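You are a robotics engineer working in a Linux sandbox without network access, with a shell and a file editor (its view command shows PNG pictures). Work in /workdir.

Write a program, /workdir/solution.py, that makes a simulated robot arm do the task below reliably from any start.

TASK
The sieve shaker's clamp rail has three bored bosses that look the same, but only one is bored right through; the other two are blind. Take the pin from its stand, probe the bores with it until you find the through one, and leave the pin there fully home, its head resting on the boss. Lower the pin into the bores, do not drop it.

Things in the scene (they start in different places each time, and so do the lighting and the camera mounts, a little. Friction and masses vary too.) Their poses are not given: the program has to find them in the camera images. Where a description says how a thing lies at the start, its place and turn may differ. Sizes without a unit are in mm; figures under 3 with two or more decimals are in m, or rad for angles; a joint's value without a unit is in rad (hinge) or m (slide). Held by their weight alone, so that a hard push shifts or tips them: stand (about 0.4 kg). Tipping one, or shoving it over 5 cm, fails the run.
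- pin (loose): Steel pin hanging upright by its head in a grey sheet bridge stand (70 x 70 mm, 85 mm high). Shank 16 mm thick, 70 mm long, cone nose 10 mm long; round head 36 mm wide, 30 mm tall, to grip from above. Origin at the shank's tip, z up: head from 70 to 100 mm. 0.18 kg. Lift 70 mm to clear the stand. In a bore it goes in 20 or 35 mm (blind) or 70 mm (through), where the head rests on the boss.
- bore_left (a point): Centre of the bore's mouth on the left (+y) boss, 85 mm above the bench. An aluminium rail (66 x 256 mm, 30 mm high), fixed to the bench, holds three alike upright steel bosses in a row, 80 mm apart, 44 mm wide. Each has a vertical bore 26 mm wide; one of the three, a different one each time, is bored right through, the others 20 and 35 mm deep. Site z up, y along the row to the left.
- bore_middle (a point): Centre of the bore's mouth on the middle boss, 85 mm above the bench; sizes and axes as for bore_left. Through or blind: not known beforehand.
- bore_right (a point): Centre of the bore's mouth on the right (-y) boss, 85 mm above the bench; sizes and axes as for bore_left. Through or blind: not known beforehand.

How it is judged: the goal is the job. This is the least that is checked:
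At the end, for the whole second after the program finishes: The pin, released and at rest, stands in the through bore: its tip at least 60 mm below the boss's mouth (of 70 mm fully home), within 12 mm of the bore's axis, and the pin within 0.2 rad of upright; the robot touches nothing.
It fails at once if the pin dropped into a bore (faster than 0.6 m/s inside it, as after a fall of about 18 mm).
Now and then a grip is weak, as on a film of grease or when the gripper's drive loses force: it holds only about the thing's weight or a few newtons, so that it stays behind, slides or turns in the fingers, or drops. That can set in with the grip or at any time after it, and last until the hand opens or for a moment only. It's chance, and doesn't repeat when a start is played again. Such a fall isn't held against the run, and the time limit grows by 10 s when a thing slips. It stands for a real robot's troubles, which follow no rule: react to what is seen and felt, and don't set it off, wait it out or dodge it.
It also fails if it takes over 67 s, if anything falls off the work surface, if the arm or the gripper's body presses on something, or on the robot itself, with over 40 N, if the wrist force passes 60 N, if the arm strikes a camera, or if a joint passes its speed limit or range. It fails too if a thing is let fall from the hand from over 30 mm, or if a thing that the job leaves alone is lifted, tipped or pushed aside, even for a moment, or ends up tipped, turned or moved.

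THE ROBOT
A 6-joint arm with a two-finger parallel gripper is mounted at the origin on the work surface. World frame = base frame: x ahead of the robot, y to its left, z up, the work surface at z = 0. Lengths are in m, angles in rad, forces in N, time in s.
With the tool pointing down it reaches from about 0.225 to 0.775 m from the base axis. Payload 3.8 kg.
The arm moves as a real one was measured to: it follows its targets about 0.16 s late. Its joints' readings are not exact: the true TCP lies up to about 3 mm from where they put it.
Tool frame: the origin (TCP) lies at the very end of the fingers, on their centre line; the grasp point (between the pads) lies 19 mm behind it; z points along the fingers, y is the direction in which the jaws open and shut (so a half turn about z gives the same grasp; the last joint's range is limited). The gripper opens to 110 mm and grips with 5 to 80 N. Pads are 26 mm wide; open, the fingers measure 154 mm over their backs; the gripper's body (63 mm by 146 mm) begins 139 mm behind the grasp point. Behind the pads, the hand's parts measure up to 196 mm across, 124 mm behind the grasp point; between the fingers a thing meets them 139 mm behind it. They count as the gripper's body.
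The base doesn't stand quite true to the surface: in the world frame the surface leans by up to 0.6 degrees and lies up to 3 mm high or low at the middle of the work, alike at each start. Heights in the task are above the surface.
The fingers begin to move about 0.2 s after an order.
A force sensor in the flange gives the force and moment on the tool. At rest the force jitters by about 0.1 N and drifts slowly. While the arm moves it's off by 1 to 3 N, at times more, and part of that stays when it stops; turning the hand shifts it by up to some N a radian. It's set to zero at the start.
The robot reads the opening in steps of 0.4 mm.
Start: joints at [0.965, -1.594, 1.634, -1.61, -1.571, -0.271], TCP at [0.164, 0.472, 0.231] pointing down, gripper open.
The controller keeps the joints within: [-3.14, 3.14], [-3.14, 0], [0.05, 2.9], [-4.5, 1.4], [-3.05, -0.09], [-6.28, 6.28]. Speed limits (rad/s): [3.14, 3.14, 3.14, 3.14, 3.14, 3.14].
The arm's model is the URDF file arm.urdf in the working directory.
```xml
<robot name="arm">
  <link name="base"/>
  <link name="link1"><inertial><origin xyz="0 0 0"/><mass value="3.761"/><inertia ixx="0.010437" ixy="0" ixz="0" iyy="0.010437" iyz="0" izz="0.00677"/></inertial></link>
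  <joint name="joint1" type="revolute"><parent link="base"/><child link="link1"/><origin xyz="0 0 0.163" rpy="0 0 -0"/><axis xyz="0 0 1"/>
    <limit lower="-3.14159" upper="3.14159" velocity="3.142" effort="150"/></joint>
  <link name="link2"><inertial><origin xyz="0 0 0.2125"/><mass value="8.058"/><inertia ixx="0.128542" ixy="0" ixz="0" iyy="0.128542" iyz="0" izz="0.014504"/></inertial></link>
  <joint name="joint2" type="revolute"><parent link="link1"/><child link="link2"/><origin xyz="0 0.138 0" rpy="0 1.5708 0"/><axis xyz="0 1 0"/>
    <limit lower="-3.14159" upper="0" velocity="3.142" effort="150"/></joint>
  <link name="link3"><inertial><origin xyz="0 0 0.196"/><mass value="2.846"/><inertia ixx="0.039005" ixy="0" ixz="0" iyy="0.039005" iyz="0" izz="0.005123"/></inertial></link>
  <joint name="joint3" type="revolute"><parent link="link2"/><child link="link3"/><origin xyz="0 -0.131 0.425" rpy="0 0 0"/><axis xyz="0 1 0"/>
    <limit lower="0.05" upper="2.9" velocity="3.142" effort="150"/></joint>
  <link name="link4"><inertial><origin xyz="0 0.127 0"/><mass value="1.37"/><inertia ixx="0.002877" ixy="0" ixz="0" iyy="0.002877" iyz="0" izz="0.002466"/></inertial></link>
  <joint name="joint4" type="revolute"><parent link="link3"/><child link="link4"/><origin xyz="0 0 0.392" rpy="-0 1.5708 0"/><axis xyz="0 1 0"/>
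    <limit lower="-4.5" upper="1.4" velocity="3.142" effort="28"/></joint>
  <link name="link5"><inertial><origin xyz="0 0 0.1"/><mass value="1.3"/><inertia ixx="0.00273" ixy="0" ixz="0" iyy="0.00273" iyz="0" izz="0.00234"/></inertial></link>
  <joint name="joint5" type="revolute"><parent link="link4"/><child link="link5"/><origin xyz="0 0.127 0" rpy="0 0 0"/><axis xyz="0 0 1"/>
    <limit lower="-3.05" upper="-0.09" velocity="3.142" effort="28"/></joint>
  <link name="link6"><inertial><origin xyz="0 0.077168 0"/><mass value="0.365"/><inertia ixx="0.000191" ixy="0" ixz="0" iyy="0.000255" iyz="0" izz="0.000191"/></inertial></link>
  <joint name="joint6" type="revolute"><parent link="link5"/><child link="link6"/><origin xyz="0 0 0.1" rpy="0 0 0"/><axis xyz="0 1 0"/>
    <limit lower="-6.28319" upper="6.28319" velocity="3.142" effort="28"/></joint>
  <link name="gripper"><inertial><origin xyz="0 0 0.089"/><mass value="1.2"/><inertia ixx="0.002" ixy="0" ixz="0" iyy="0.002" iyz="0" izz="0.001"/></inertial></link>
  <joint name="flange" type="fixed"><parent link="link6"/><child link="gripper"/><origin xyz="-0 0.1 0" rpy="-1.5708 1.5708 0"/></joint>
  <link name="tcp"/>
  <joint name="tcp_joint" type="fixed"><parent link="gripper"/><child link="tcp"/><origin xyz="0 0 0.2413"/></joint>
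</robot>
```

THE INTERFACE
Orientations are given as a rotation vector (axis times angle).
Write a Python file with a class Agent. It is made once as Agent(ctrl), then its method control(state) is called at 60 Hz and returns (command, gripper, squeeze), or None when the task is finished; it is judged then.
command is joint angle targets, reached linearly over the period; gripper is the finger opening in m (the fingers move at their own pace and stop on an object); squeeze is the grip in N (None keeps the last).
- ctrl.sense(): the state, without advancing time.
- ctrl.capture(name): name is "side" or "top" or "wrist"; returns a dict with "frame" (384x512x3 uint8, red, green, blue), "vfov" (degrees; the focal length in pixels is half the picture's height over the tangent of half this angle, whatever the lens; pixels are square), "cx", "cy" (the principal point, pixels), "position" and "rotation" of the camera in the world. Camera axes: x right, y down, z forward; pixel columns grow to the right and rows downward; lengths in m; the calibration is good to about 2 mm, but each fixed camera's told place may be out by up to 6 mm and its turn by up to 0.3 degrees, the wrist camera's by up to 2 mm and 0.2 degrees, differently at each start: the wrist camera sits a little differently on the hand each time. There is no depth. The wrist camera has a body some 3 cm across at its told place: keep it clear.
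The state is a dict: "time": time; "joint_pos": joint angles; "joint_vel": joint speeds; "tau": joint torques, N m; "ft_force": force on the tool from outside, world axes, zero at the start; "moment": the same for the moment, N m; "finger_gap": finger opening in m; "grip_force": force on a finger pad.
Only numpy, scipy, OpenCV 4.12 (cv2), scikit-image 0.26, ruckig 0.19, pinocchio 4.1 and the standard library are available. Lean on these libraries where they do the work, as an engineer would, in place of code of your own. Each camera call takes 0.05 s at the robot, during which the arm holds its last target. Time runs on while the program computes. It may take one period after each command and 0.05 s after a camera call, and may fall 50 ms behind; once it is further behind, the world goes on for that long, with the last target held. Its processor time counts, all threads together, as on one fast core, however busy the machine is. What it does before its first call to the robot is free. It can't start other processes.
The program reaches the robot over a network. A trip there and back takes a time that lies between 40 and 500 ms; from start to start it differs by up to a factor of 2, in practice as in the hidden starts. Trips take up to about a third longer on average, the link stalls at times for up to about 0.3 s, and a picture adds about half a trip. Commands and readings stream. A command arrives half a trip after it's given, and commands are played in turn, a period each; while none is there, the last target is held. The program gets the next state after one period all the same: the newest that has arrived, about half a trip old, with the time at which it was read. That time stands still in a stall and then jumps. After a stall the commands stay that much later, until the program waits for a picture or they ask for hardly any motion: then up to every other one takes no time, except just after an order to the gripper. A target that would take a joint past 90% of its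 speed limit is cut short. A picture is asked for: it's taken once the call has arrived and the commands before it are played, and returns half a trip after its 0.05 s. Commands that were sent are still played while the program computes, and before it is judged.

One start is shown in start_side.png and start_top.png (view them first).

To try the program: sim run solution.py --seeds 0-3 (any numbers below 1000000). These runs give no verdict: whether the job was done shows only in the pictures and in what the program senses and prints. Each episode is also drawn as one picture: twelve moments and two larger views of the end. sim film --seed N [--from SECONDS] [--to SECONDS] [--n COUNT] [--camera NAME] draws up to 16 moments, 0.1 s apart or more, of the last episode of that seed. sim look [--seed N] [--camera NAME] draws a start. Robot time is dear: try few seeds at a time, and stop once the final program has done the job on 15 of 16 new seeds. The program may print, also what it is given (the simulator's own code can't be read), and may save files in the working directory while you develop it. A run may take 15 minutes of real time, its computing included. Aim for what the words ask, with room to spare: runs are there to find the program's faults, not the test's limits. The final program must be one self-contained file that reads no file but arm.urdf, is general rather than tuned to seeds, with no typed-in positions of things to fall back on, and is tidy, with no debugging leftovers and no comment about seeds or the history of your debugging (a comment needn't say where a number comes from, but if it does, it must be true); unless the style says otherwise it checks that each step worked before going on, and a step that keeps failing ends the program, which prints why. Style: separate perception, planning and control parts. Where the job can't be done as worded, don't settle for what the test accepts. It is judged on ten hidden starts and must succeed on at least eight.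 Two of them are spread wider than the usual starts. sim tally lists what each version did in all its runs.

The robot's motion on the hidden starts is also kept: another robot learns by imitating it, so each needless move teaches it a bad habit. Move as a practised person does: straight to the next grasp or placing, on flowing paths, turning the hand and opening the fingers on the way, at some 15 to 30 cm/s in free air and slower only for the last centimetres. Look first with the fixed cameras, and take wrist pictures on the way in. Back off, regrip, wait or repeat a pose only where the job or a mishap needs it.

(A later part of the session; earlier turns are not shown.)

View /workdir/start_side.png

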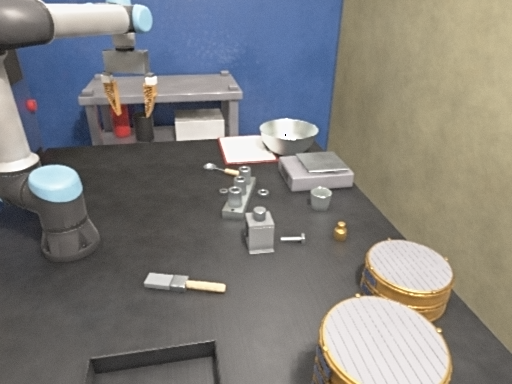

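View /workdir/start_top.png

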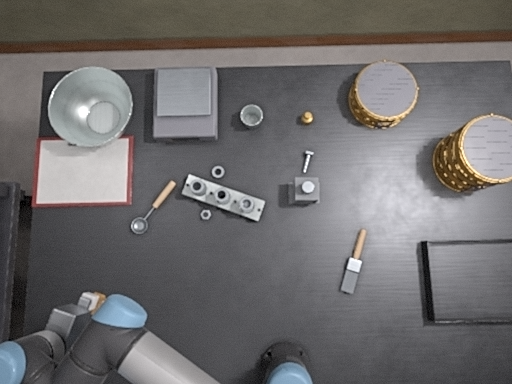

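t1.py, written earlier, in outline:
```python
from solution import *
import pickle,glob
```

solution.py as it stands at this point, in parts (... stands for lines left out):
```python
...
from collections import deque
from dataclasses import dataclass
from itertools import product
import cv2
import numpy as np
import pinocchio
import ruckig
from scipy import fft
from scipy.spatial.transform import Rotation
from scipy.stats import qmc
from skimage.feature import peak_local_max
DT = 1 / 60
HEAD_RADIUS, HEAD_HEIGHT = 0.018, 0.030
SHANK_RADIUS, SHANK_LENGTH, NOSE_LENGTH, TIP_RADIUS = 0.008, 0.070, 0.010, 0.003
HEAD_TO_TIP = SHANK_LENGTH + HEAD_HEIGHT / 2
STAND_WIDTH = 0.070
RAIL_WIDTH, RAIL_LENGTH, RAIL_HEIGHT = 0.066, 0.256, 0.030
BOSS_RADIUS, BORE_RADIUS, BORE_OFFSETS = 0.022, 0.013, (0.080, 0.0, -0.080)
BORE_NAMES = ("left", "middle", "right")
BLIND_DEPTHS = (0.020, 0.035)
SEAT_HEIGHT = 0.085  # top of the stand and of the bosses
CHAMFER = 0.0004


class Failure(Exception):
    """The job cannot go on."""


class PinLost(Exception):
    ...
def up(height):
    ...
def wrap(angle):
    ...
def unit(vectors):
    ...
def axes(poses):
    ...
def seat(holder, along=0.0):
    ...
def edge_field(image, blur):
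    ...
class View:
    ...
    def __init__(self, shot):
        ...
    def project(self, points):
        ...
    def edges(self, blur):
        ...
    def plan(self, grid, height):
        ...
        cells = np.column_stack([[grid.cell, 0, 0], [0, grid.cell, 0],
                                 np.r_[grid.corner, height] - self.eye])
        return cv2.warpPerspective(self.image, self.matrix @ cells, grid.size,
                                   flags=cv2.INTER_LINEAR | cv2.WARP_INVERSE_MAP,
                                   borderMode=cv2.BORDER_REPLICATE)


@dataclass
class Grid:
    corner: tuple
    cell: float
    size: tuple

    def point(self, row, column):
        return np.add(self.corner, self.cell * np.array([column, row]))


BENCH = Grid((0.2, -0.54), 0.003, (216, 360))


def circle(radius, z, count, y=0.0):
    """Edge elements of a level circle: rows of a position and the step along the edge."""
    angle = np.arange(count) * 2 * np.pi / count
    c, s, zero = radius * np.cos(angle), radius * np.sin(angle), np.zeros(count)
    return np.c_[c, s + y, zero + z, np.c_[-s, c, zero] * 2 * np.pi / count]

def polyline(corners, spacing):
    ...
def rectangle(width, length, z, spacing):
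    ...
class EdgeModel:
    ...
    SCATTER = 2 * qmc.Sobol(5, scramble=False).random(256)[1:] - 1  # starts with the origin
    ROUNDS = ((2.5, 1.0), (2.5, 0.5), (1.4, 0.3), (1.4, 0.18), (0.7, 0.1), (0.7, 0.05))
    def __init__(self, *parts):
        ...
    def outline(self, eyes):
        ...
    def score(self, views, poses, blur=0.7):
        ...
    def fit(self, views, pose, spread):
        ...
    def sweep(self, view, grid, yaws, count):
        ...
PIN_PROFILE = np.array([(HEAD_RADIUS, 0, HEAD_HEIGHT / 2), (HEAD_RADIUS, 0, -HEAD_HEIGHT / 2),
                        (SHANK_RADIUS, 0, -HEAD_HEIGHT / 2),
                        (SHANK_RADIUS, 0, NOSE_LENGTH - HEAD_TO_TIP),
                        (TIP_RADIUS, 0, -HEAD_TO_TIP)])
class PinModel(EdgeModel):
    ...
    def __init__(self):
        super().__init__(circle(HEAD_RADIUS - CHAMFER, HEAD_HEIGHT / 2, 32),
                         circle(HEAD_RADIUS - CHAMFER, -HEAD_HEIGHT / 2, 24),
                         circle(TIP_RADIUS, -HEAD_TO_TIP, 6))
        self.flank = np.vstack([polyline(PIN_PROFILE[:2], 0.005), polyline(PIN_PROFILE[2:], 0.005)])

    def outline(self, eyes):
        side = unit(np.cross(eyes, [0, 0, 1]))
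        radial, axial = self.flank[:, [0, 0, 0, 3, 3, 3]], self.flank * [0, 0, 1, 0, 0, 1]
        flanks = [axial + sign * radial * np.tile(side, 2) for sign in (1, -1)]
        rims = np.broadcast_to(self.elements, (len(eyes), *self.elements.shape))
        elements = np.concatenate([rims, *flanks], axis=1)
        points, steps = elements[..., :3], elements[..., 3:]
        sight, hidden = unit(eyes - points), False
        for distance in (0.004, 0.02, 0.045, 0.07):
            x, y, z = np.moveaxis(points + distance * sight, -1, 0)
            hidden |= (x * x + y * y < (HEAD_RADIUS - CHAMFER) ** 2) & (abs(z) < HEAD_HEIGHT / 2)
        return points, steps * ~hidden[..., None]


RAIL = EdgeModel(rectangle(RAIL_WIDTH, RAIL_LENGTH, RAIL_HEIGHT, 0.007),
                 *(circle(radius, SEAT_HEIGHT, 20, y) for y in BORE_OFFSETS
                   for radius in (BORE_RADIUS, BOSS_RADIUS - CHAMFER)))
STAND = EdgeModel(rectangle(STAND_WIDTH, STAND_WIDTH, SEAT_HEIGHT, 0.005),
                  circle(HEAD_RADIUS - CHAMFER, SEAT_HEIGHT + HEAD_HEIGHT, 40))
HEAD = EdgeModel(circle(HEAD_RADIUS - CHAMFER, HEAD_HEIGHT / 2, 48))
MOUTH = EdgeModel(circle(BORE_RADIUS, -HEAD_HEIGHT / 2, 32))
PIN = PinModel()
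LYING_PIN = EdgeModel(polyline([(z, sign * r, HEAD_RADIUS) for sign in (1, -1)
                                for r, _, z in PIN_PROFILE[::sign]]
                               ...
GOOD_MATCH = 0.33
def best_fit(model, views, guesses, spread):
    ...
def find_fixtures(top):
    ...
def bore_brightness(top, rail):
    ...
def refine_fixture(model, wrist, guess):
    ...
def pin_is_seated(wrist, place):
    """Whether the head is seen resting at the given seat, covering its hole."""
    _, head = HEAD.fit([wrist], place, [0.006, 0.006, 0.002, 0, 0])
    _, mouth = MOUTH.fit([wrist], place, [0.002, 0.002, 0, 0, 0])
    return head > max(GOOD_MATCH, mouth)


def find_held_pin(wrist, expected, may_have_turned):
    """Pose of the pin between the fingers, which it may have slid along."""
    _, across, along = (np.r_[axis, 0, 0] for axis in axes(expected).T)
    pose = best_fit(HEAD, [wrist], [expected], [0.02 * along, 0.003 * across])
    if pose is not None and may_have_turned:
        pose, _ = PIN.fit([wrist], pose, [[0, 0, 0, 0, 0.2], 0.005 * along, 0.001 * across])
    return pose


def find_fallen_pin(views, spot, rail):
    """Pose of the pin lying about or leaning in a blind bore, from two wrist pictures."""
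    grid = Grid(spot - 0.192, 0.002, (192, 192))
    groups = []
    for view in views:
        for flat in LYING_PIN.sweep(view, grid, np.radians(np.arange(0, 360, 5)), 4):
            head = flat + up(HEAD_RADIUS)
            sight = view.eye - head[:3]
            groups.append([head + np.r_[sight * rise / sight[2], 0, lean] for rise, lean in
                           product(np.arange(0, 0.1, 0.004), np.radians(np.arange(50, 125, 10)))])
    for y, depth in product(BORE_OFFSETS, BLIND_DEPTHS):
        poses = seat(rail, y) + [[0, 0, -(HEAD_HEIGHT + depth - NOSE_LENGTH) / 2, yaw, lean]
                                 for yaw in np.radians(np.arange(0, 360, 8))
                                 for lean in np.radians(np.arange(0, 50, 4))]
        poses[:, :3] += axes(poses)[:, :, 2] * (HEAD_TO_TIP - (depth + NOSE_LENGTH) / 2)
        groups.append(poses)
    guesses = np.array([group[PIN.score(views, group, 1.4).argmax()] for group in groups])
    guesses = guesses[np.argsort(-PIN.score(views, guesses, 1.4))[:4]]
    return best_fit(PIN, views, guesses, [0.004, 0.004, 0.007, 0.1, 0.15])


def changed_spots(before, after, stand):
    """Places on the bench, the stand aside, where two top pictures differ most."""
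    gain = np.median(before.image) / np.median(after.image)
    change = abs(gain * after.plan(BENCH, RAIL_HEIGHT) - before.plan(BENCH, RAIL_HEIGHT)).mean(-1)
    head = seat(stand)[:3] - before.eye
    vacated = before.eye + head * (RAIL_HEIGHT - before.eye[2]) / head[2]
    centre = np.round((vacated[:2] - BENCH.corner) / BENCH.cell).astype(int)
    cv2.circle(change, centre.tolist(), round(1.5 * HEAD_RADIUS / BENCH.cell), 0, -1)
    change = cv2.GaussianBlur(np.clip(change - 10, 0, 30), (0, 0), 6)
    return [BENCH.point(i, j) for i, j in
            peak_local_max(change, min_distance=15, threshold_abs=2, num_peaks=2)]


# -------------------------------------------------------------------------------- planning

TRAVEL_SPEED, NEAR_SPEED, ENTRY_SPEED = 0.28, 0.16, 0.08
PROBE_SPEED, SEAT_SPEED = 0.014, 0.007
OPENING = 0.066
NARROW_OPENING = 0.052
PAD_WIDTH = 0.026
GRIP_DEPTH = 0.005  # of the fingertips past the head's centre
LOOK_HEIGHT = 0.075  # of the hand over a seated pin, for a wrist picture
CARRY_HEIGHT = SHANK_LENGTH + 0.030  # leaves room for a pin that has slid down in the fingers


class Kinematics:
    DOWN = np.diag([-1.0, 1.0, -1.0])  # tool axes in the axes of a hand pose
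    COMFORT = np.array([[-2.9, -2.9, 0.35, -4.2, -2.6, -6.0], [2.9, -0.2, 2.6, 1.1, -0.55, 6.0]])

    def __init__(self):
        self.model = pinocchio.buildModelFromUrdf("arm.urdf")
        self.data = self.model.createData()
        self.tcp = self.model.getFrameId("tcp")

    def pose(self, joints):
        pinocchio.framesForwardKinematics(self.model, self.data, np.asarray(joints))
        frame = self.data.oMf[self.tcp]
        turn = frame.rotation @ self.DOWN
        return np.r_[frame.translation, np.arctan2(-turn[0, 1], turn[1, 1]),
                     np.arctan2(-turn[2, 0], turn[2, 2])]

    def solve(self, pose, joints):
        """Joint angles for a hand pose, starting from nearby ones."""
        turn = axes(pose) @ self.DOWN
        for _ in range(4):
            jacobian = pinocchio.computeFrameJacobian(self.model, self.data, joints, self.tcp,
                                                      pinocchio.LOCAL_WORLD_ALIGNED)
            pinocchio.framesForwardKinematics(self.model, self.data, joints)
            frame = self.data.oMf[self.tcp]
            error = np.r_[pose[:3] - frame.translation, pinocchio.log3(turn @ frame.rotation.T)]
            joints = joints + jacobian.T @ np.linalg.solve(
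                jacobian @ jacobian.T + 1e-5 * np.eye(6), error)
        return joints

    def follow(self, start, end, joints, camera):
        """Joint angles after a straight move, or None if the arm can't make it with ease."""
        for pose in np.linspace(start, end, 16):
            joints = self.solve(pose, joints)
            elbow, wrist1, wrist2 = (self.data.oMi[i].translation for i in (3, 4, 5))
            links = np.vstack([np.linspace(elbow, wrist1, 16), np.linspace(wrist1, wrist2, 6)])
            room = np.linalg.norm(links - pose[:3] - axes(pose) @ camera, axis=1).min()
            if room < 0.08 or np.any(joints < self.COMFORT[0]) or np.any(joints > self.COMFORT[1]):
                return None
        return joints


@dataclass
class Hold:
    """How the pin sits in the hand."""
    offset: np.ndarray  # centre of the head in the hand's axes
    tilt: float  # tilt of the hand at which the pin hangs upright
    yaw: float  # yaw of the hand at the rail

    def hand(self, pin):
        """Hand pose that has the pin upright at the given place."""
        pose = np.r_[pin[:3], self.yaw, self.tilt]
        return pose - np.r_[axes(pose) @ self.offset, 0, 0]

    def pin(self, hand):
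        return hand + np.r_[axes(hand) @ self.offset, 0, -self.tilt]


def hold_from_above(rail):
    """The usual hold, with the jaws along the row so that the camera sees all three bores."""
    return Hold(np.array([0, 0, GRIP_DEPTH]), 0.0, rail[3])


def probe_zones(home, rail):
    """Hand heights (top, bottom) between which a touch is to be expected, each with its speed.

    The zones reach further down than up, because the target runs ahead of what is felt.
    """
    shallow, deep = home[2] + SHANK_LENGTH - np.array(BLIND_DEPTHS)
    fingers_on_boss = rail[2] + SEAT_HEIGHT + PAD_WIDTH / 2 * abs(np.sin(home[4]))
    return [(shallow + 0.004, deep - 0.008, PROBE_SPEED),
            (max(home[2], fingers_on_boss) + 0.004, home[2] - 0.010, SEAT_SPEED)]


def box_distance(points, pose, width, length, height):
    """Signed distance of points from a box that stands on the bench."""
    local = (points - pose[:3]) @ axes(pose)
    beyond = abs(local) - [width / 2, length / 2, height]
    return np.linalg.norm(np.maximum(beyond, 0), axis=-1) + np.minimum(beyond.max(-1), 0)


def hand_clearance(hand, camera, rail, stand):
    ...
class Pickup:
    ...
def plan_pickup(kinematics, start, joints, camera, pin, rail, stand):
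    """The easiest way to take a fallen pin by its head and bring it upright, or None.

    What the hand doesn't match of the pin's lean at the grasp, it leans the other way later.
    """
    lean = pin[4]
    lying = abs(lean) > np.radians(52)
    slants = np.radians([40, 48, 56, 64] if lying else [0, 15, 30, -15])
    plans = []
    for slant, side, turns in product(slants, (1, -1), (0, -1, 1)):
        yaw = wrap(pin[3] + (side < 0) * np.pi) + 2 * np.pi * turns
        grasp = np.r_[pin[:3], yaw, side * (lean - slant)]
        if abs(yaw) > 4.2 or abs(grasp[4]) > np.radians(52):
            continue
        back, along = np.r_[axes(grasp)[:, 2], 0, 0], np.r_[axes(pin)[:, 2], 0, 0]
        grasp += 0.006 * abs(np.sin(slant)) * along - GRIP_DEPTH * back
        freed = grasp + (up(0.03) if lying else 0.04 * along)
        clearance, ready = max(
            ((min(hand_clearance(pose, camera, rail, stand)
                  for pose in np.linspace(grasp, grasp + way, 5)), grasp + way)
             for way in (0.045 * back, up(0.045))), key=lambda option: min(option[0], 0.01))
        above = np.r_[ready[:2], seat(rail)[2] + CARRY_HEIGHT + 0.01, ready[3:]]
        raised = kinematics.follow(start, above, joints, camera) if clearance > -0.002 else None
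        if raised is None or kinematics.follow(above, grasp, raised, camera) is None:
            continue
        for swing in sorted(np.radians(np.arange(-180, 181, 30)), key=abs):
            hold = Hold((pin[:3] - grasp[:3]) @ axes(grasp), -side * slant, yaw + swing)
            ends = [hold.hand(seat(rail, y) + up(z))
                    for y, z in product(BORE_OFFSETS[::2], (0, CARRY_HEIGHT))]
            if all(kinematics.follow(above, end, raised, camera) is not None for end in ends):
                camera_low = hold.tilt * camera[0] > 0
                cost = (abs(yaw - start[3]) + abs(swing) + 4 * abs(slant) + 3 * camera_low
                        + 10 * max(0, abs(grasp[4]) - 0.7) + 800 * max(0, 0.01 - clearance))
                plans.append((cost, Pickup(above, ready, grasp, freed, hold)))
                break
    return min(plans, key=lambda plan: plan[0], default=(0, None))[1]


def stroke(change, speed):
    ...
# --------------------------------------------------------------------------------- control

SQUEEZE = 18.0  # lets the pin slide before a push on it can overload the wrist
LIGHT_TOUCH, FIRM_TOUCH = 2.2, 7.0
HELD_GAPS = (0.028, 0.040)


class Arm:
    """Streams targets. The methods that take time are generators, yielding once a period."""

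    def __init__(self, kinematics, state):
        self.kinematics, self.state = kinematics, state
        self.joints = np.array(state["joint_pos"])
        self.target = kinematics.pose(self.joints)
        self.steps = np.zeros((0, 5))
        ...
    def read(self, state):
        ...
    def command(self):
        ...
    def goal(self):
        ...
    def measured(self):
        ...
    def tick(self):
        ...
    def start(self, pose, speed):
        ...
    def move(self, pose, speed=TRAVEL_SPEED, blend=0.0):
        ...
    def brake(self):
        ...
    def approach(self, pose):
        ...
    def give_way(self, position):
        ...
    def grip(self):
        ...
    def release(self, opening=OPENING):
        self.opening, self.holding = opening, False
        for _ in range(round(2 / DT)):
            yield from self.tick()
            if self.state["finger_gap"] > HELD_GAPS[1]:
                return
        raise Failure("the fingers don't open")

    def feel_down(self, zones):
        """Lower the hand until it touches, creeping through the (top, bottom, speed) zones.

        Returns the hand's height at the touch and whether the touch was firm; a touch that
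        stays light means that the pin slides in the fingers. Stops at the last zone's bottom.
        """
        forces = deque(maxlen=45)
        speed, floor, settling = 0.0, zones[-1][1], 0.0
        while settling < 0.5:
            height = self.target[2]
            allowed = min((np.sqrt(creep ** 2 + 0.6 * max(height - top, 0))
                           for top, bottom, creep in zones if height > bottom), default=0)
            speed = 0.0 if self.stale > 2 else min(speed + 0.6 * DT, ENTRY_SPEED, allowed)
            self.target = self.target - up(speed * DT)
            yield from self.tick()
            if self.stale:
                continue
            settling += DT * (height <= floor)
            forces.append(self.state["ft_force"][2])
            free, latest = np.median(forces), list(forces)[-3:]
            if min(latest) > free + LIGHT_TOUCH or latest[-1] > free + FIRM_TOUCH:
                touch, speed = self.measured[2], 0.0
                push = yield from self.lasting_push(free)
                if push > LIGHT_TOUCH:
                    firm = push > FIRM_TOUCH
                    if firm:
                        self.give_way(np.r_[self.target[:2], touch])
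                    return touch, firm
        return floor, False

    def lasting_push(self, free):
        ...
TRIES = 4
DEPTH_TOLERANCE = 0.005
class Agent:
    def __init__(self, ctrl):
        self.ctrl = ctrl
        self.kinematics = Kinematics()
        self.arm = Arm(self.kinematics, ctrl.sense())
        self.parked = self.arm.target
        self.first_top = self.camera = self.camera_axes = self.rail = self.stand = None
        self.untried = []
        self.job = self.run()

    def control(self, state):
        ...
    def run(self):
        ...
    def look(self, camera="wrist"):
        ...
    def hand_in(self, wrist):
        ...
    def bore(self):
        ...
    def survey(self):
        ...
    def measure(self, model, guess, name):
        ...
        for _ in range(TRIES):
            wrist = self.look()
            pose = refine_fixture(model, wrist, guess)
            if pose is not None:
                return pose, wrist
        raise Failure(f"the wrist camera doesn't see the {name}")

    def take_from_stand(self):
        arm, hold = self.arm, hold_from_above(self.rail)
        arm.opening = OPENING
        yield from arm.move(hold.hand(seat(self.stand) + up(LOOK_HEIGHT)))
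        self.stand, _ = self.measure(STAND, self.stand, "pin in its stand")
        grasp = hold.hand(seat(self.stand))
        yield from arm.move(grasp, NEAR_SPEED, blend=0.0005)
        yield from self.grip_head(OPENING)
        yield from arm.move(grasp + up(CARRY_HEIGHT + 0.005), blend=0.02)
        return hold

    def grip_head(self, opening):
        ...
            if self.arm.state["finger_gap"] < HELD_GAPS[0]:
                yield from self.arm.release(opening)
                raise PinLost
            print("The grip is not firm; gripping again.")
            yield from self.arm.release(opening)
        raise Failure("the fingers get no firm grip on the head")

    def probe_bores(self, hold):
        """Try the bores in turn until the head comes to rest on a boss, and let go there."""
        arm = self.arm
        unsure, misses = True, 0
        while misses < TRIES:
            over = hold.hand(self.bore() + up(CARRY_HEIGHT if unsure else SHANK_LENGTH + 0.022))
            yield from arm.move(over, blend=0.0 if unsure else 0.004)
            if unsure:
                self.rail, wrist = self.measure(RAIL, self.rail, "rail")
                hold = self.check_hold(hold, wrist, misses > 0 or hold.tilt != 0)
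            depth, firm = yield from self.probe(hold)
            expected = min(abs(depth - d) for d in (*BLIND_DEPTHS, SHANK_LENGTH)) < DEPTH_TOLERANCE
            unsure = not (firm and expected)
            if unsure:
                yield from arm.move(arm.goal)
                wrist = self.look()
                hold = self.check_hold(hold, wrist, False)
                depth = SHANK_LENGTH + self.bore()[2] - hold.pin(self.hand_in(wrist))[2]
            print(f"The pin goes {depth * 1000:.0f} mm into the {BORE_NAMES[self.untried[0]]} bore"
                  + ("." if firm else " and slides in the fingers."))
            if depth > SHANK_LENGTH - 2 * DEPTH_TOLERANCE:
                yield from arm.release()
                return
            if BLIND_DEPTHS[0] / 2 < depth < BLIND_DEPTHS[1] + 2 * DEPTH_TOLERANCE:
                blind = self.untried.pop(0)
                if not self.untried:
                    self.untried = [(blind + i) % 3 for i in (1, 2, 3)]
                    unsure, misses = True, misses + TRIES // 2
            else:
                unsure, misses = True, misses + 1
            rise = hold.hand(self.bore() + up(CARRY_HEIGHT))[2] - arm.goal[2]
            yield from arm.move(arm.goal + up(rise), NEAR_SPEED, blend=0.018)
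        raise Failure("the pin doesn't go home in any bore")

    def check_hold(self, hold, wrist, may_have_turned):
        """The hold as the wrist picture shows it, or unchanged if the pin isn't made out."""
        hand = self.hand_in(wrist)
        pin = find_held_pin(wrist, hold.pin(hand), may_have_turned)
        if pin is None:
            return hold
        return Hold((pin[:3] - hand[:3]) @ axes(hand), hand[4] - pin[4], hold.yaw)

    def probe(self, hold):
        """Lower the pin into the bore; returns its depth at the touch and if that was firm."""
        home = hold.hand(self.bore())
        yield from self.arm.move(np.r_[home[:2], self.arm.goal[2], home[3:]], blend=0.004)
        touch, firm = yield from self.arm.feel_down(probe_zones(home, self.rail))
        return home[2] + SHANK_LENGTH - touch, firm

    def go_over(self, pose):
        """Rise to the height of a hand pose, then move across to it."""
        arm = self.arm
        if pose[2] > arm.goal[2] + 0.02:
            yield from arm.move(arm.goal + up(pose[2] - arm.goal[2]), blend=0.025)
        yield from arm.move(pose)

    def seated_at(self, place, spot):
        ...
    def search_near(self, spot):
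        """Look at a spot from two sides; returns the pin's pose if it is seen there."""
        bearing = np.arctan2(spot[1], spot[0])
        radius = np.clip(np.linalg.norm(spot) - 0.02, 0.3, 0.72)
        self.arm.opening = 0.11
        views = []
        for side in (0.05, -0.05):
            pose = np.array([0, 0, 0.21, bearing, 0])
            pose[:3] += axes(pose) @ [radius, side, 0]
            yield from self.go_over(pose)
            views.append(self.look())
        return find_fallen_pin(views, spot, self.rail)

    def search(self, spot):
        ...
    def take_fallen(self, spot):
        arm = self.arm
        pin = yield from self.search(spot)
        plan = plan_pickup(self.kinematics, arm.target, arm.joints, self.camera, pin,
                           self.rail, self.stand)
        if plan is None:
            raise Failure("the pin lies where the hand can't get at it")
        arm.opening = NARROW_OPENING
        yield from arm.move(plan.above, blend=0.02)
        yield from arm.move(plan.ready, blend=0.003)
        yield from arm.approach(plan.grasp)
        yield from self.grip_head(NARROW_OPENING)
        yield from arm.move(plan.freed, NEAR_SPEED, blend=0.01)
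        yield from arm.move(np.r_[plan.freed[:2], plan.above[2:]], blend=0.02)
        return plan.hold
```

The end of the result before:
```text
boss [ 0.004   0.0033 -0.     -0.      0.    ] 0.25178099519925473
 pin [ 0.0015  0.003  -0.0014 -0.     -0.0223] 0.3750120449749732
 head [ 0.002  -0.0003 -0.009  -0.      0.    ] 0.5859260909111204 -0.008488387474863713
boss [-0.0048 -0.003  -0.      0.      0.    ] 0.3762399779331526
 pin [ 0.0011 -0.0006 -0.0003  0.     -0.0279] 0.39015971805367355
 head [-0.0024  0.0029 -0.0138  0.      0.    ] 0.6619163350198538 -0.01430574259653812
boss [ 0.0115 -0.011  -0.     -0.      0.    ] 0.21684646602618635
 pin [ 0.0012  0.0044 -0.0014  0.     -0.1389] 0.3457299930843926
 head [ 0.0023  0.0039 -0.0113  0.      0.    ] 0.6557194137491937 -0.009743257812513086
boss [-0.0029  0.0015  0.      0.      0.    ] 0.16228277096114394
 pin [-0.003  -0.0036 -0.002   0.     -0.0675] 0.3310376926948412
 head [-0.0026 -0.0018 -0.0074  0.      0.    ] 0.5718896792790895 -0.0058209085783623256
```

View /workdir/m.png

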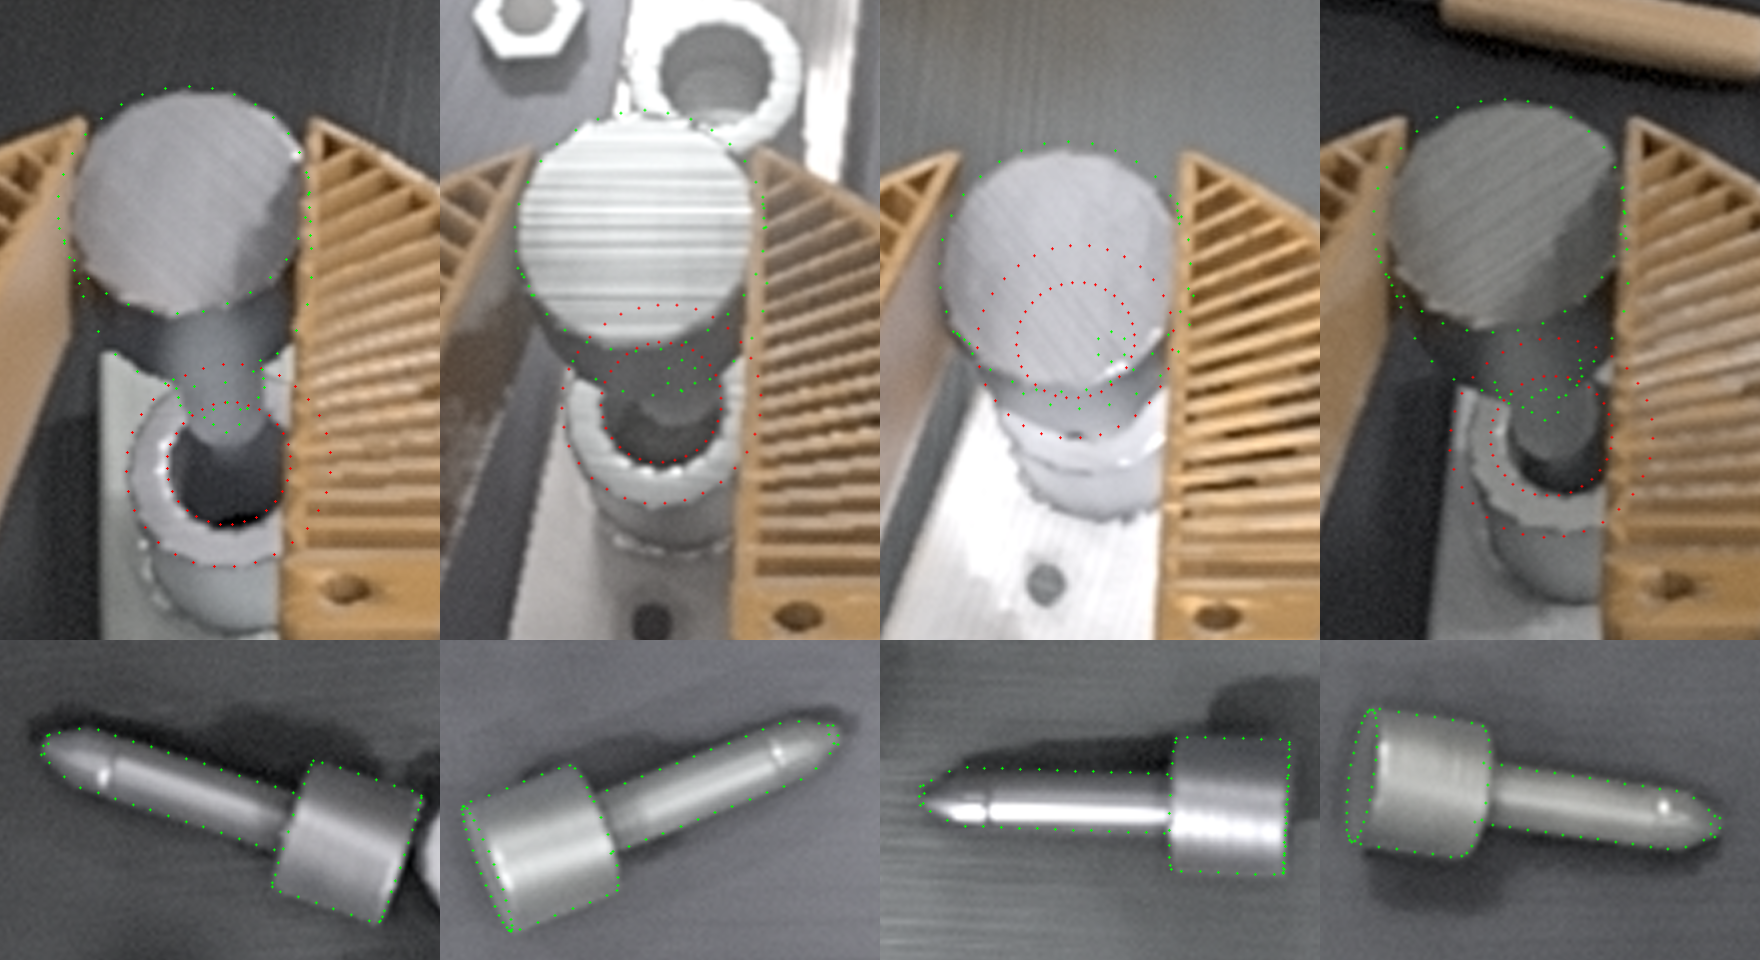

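```bash
cd /workdir; cat > ed.py <<'E'
s=open('solution.py').read()
def r(a,b):
    global s
    assert s.count(a)==1,(s.count(a),a)
    s=s.replace(a,b)
def between(a,b,new):
    global s
    i=s.index(a);j=s.index(b,i);s=s[:i]+new+s[j:]
def save(): open('solution.py','w').write(s)
E
python3 - <<'E'
from ed import *
r("CHAMFER = 0.0004\n","""FACE_RADIUS = 0.017  # the head's top, inside its chamfer
BOSS_FACE_RADIUS = 0.0216
LYING_LEAN = np.arctan2(SHANK_LENGTH - NOSE_LENGTH, HEAD_RADIUS - SHANK_RADIUS)
LYING_HEIGHT = HEAD_RADIUS * np.sin(LYING_LEAN) + HEAD_HEIGHT / 2 * np.cos(LYING_LEAN)
""")
r("""circle(HEAD_RADIUS - CHAMFER, HEAD_HEIGHT / 2, 32),
                         circle(HEAD_RADIUS - CHAMFER, -HEAD_HEIGHT / 2, 24),
""","""circle(FACE_RADIUS, HEAD_HEIGHT / 2, 32),
                         circle(HEAD_RADIUS, -HEAD_HEIGHT / 2, 24),
                         circle(SHANK_RADIUS, NOSE_LENGTH - HEAD_TO_TIP, 16),
""")
r("""        for distance in (0.004, 0.02, 0.045, 0.07):
            x, y, z = np.moveaxis(points + distance * sight, -1, 0)
            hidden |= (x * x + y * y < (HEAD_RADIUS - CHAMFER) ** 2) & (abs(z) < HEAD_HEIGHT / 2)
""","""        for distance in (0.005, 0.02, 0.04, 0.065, 0.09):
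            x, y, z = np.moveaxis(points + distance * sight, -1, 0)
            radius = np.where(z < -HEAD_HEIGHT / 2, SHANK_RADIUS, HEAD_RADIUS) - 0.0005
            hidden |= (x * x + y * y < radius ** 2) & (z < HEAD_HEIGHT / 2) & (z > -0.075)
""".replace("& (z > -0.075)","").replace("hidden |= (x * x + y * y < radius ** 2) & (z < HEAD_HEIGHT / 2) ","hidden |= ((x * x + y * y < radius ** 2)\n                       & (NOSE_LENGTH - HEAD_TO_TIP < z) & (z < HEAD_HEIGHT / 2))"))
r("BOSS_RADIUS - CHAMFER","BOSS_FACE_RADIUS")
r("circle(HEAD_RADIUS - CHAMFER, SEAT","circle(FACE_RADIUS, SEAT")
r("circle(HEAD_RADIUS - CHAMFER, HEAD","circle(FACE_RADIUS, HEAD")
between("def find_held_pin","def find_fallen_pin",'''def find_held_pin(wrist, expected, rough):
    """Pose of the pin between the fingers, or None.

    From a known hold it may have slid lengthwise; a rough one may be off sideways and in lean.
    """
    _, across, along = axes(expected).T
    sideways = np.cross(unit(wrist.eye - expected[:3]), across)
    shifts = [0.007 * sideways if rough else 0.02 * along, 0.003 * across]
    pose = best_fit(HEAD, [wrist], [expected], np.pad(shifts, ((0, 0), (0, 2))))
    if pose is not None and rough:
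        pose, _ = PIN.fit([wrist], pose, [[0, 0, 0, 0, 0.12], np.r_[0.002 * sideways, 0, 0]])
    return pose


''')
r("""    return best_fit(PIN, views, guesses, [0.004, 0.004, 0.007, 0.1, 0.15])
""","""    pin = best_fit(PIN, views, guesses, [0.004, 0.004, 0.007, 0.1, 0.15])
    if pin is not None and pin[2] < LYING_HEIGHT + 0.01 and abs(pin[4] - LYING_LEAN) < 0.12:
        pin[[2, 4]] = rail[2] / 2 + LYING_HEIGHT, LYING_LEAN
        pin, _ = PIN.fit(views, pin, [0.003, 0.003, 0, 0.04, 0])
    return pin
""".replace("rail[2] / 2","(rail[2] + stand[2]) / 2"))
r("def find_fallen_pin(views, spot, rail):","def find_fallen_pin(views, spot, rail, stand):")
r("find_fallen_pin(views, spot, self.rail)","find_fallen_pin(views, spot, self.rail, self.stand)")
r("    yaw: float  # yaw of the hand at the rail\n","    yaw: float  # yaw of the hand at the rail\n    rough: bool = False  # taken up after a fall, and not looked at since\n")
r("-side * slant, yaw + swing)","-side * slant, yaw + swing, True)")
r("""        back, along = np.r_[axes(grasp)[:, 2], 0, 0], np.r_[axes(pin)[:, 2], 0, 0]
        grasp += 0.006 * abs(np.sin(slant)) * along - GRIP_DEPTH * back
""","""        back = np.r_[axes(grasp)[:, 2], 0, 0]
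        grasp += 0.010 * np.sin(slant) * under - GRIP_DEPTH * np.cos(slant) ** 2 * along
""")
r("    lean = pin[4]\n","    lean = pin[4]\n    under, _, along = np.pad(axes(pin).T, ((0, 0), (0, 2)))\n")
between("def probe_zones","def box_distance",'''def probe_zones(home, rail, wary):
    """Hand heights (top, bottom) between which a touch is to be expected, each with its speed.

    The zones reach further down than up, because the target runs ahead of what is felt.
    When wary, the nose may also meet the boss's rim, and the heights are less sure.
    """
    mouth, margin = home[2] + SHANK_LENGTH, 0.008 if wary else 0.004
    shallow, deep = mouth - np.array(BLIND_DEPTHS)
    fingers_on_boss = rail[2] + SEAT_HEIGHT + PAD_WIDTH / 2 * abs(np.sin(home[4]))
    return [((mouth if wary else shallow) + margin, deep - margin - 0.004, PROBE_SPEED),
            (max(home[2], fingers_on_boss) + margin, home[2] - margin - 0.006, SEAT_SPEED)]


''')
# touch record
r('''class Arm:
''','''@dataclass
class Touch:
    height: float  # of the hand
    push: np.ndarray

    @property
    def firm(self):
        """A touch that stays light means that the pin slides in the fingers."""
        return self.push[2] > FIRM_TOUCH


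class Arm:
''')
between("    def feel_down","        forces = deque(maxlen=45)",'''    def feel_down(self, zones):
        """Lower the hand until it touches, creeping through the (top, bottom, speed) zones.

        Returns the Touch; it has no push if the last zone's bottom was reached instead.
        """
''')
between('''            forces.append(self.state["ft_force"][2])''',"\n\n# ----",'''            forces.append(self.state["ft_force"])
            free = np.median(forces, axis=0)
            latest = (np.array(forces)[-3:] - free)[:, 2]
            if latest.min() > LIGHT_TOUCH or latest[-1] > FIRM_TOUCH:
                speed = 0.0
                touch = Touch(self.measured[2], (yield from self.lasting_push(free)))
                if touch.firm:
                    self.give_way(np.r_[self.target[:2], touch.height])
                if touch.push[2] > LIGHT_TOUCH:
                    return touch
        return Touch(floor, np.zeros(3))

    def lasting_push(self, free):
        """The force on the halted hand; returns at once when it grows firm."""
        pushes = []
        while len(pushes) < 15:
            if not self.stale:
                pushes.append(self.state["ft_force"] - free)
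                if len(pushes) > 1 and pushes[-1][2] > FIRM_TOUCH:
                    return pushes[-1]
            yield from self.tick()
        return np.median(pushes[5:], axis=0)
''')
between("    def probe_bores","    def go_over",'''    def probe_bores(self, hold):
        """Try the bores in turn until the head comes to rest on a boss, and let go there."""
        arm = self.arm
        unsure, wary, misses, nudge = True, hold.rough, 0, np.zeros(5)
        while misses < TRIES:
            if unsure:
                yield from arm.move(hold.hand(self.bore() + up(CARRY_HEIGHT)))
                wrist = self.look() if self.rail_measured else self.measure_rail()
                hold = self.check_hold(hold, wrist)
            home = hold.hand(self.bore() + nudge)
            yield from arm.move(home + up(ENTRY_HEIGHT), blend=0.004)
            touch = yield from arm.feel_down(probe_zones(home, self.rail, wary))
            depth = home[2] + SHANK_LENGTH - touch.height
            odd = min(abs(depth - d) for d in (*BLIND_DEPTHS, SHANK_LENGTH)) > DEPTH_TOLERANCE
            unsure = odd or not touch.firm
            if unsure:
                yield from arm.move(arm.goal)
                wrist = self.look()
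                hold = self.check_hold(hold, wrist)
                depth = SHANK_LENGTH + self.bore()[2] - hold.pin(self.hand_in(wrist))[2]
            print(f"The pin goes {depth * 1000:.0f} mm into the {BORE_NAMES[self.untried[0]]} bore"
                  + ("." if touch.firm else " and slides in the fingers."))
            if depth > SHANK_LENGTH - 2 * DEPTH_TOLERANCE:
                yield from arm.release()
                return
            if BLIND_DEPTHS[0] - DEPTH_TOLERANCE < depth < BLIND_DEPTHS[1] + 2 * DEPTH_TOLERANCE:
                blind = self.untried.pop(0)
                if not self.untried:
                    self.untried = [(blind + i) % 3 for i in (1, 2, 3)]
                    unsure, misses = True, misses + TRIES // 2
            else:
                unsure, wary, misses = True, True, misses + 1
                if np.linalg.norm(touch.push[:2]) > LIGHT_TOUCH:
                    nudge[:2] += 0.003 * unit(touch.push[:2])  # the nose is pushed bore-wards
            rise = hold.hand(self.bore() + up(ENTRY_HEIGHT))[2] - arm.goal[2]
            yield from arm.move(arm.goal + up(rise), NEAR_SPEED, blend=0.012)
        raise Failure("the pin doesn't go home in any bore")

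    def check_hold(self, hold, wrist):
        """The hold as the wrist picture shows it, or unchanged if the pin isn't made out."""
        hand = self.hand_in(wrist)
        pin = find_held_pin(wrist, hold.pin(hand), hold.rough)
        if pin is None:
            return hold
        offset = (pin[:3] - hand[:3]) @ axes(hand)
        # The jaws centre the pin, so an offset along them is the camera's own error. The rail
        # was measured with the same error, with the jaws along the row.
        offset[1] *= np.cos(hold.yaw - self.rail[3])
        return Hold(offset, hand[4] - pin[4], hold.yaw)

''')
r("    def take_from_stand(self):",'''    def measure_rail(self):
        self.rail, wrist = self.measure(RAIL, self.rail, "rail")
        self.rail_measured = True
        return wrist

    def take_from_stand(self):''')
r("        self.untried = []\n","        self.rail_measured = False\n        self.untried = []\n")
r("CARRY_HEIGHT = SHANK","ENTRY_HEIGHT = SHANK_LENGTH + 0.025\nCARRY_HEIGHT = SHANK")
r("""        pin = yield from self.search(spot)
        plan""","""        if not self.rail_measured:
            yield from self.go_over(seat(self.rail) + up(CARRY_HEIGHT))
            self.measure_rail()
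        pin = yield from self.search(spot)
        plan""")
r("0.3, 0.72)","0.33, 0.7)")
r("for side in (0.05, -0.05):","for side in (0.04, -0.04):")
r("[radius, side, 0]","[radius + side, side, 0]")
r("np.linalg.norm(spot) - 0.02","np.linalg.norm(spot) - 0.03")
save()
E
cat > t2.py <<'E'
from t1 import *
for f in sorted(glob.glob('data/r[ab]_*')):
    S,L,rail,stand,un,EV=pickle.load(open(f,'rb'));w=View(S[1][1]);p=S[1][2]
    cam=(w.eye-p[:3])@axes(p);ca=axes(p).T@w.rotation
    i=3 if 'ra' in f else 5
    v=View(S[i][1]);hand=np.r_[v.eye-v.rotation@ca.T@cam,S[i][2][3:]]
    e=Hold(np.array([0,0,.007] if i==3 else [-.003,0,.002]),hand[4],0).pin(hand)
    p=find_held_pin(v,e,True);print(f,(p-e)[:3]@axes(hand),(p-e)[4],HEAD.score([v],p),PIN.score([v],p))
E
python3 t2.py; . mk.sh; mk "TAG='c';VERB=0;REV=0;DROP=0.03" drop.py; sim run dev.py --seeds 7-10
```

```text
seed 7: ran (30.09 s, 0.77 s of it while the program computed)
  peaks (forces smoothed over 0.04 s; joint_speed as a share of its limit): {'wrist_N': 12.85, 'joint_speed': 0.62}
  printed:
    data/rc_580_520.pkl bright [44. 47. 79.] rail [ 0.5804  0.1769 -0.2163] stand [ 0.5208 -0.1581]
    The pin slipped out of the fingers.
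      pin [0.5521 0.0041 0.0218 1.381  1.4056] plan (array([0.5519, 0.0031, 0.0141, 1.381 , 0.5679]), Hold(offset=array([-0.0033,  0.    ,  0.007 ]), tilt=np.float64(-0.8377580409572782), yaw=np.float64(1.3809964745121306), rough=True)) 0.1615437059999998
      hold [-4.6 -0.   7.5] -0.866 t 18.8667
    The pin goes 72 mm into the left bore.
    The pin is home in the left bore.
      scores RAIL:0.73 STAND:0.68 STAND:0.36 STAND:0.32 STAND:0.66 STAND:0.68 RAIL:0.72 RAIL:0.73 PIN:0.61 PIN:0.61 PIN:0.35 PIN:0.25 PIN:0.59 HEAD:0.62 PIN:0.39 HEAD:0.71 MOUTH:0.20
seed 8: ran (30.34 s, 0.77 s of it while the program computed)
  peaks (forces smoothed over 0.04 s; joint_speed as a share of its limit): {'wrist_N': 12.92, 'joint_speed': 0.57}
  printed:
    data/rc_477_623.pkl bright [59. 93. 57.] rail [ 0.4776 -0.1478  0.2304] stand [0.6231 0.093 ]
    The pin slipped out of the fingers.
      pin [ 0.5537 -0.0737  0.0241  4.2851  1.4056] plan (array([ 0.5541, -0.0728,  0.0164, -1.9981,  0.5679]), Hold(offset=array([-0.0033,  0.    ,  0.007 ]), tilt=np.float64(-0.8377580409572782), yaw=np.float64(-1.4744829891951796), rough=True)) 0.21468271700000008
      hold [-2.1 -0.1  6.5] -0.85 t 19.4583
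    The pin goes 67 mm into the right bore.
    The pin is home in the right bore.
      scores RAIL:0.68 STAND:0.60 STAND:0.39 STAND:0.32 STAND:0.65 STAND:0.65 RAIL:0.68 RAIL:0.69 PIN:0.62 PIN:0.62 PIN:0.35 PIN:0.35 PIN:0.59 HEAD:0.65 PIN:0.45 HEAD:0.67 MOUTH:0.28
seed 9: ran (37.55 s, 0.73 s of it while the program computed)
  peaks (forces smoothed over 0.04 s; joint_speed as a share of its limit): {'wrist_N': 30.09, 'joint_speed': 0.61}
  printed:
    data/rc_493_644.pkl bright [61. 65. 56.] rail [0.4931 0.2696 0.2138] stand [ 0.6449 -0.1577]
    The pin slipped out of the fingers.
      pin [0.584  0.0046 0.0229 1.892  1.4056] plan (array([0.5846, 0.0028, 0.0161, 1.892 , 0.7075]), Hold(offset=array([-0.003 , -0.    ,  0.0064]), tilt=np.float64(-0.6981317007977318), yaw=np.float64(1.8920376980270959), rough=True)) 0.14922110200000027
      hold [-2.4  0.   6.1] -0.658 t 20.3833
    The pin goes 38 mm into the right bore.
    The pin goes 73 mm into the left bore.
    The pin is home in the left bore.
      scores RAIL:0.77 STAND:0.66 STAND:0.30 STAND:0.30 STAND:0.65 STAND:0.67 RAIL:0.64 RAIL:0.65 PIN:0.57 PIN:0.56 PIN:0.30 PIN:0.31 PIN:0.55 HEAD:0.63 PIN:0.46 HEAD:0.52 MOUTH:0.26
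seed 10: ran (33.14 s, 0.86 s of it while the program computed)
  peaks (forces smoothed over 0.04 s; joint_speed as a share of its limit): {'wrist_N': 17.66, 'joint_speed': 0.38}
  printed:
    data/rc_568_517.pkl bright [66. 82. 57.] rail [ 0.5682 -0.2507 -0.278 ] stand [0.5177 0.1867]
    The pin slipped out of the fingers.
      pin [0.5305 0.0113 0.0215 4.7478 1.4056] plan (array([ 0.5304,  0.0131,  0.0147, -1.5354,  0.7075]), Hold(offset=array([-0.003 ,  0.    ,  0.0064]), tilt=np.float64(-0.6981317007977318), yaw=np.float64(-1.535415076794898), rough=True)) 0.1554033389999998
      hold [-0.7  0.2  5.4] -0.533 t 19.625
      hold [-2.4  0.5  2.6] -0.533 t 21.9083
    The pin goes 6 mm into the right bore.
      hold [-3.5  0.6  0.8] -0.533 t 22.7667
      hold [-2.4  0.5  2.5] -0.533 t 24.8083
    The pin goes 6 mm into the right bore.
      hold [-3.6  0.5  0.6] -0.533 t 25.7
      hold [-2.4  0.4  2.6] -0.533 t 27.9083
    The pin goes 6 mm into the right bore.
      hold [-3.4  0.6  0.9] -0.533 t 28.9417
      hold [-2.4  0.5  2.6] -0.533 t 31.1167
    The pin goes 6 mm into the right bore.
    Giving up: the pin doesn't go home in any bore.
      scores RAIL:0.69 STAND:0.59 STAND:0.27 STAND:0.29 STAND:0.58 STAND:0.60 RAIL:0.70 RAIL:0.70 PIN:0.49 PIN:0.49 PIN:0.31 PIN:0.32 PIN:0.46 HEAD:0.64 PIN:0.39 HEAD:0.58 HEAD:0.62 HEAD:0.55 HEAD:0.62 HEAD:0.55 HEAD:0.61 HEAD:0.56
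seed 7 drawn, picture: /workdir/pics/film_29_7.png
seed 8 drawn, picture: /workdir/pics/film_29_8.png
seed 9 drawn, picture: /workdir/pics/film_29_9.png
seed 10 drawn, picture: /workdir/pics/film_29_10.png
4 run
Traceback (most recent call last):
  File "/workdir/t2.py", line 1, in <module>
    from t1 import *
  File "/workdir/t1.py", line 4, in <module>
    BOSS=EdgeModel(circle(BORE_RADIUS,-.015,32),circle(BOSS_RADIUS-CHAMFER,-.015,32))
                                                                   ^^^^^^^
NameError: name 'CHAMFER' is not defined
```

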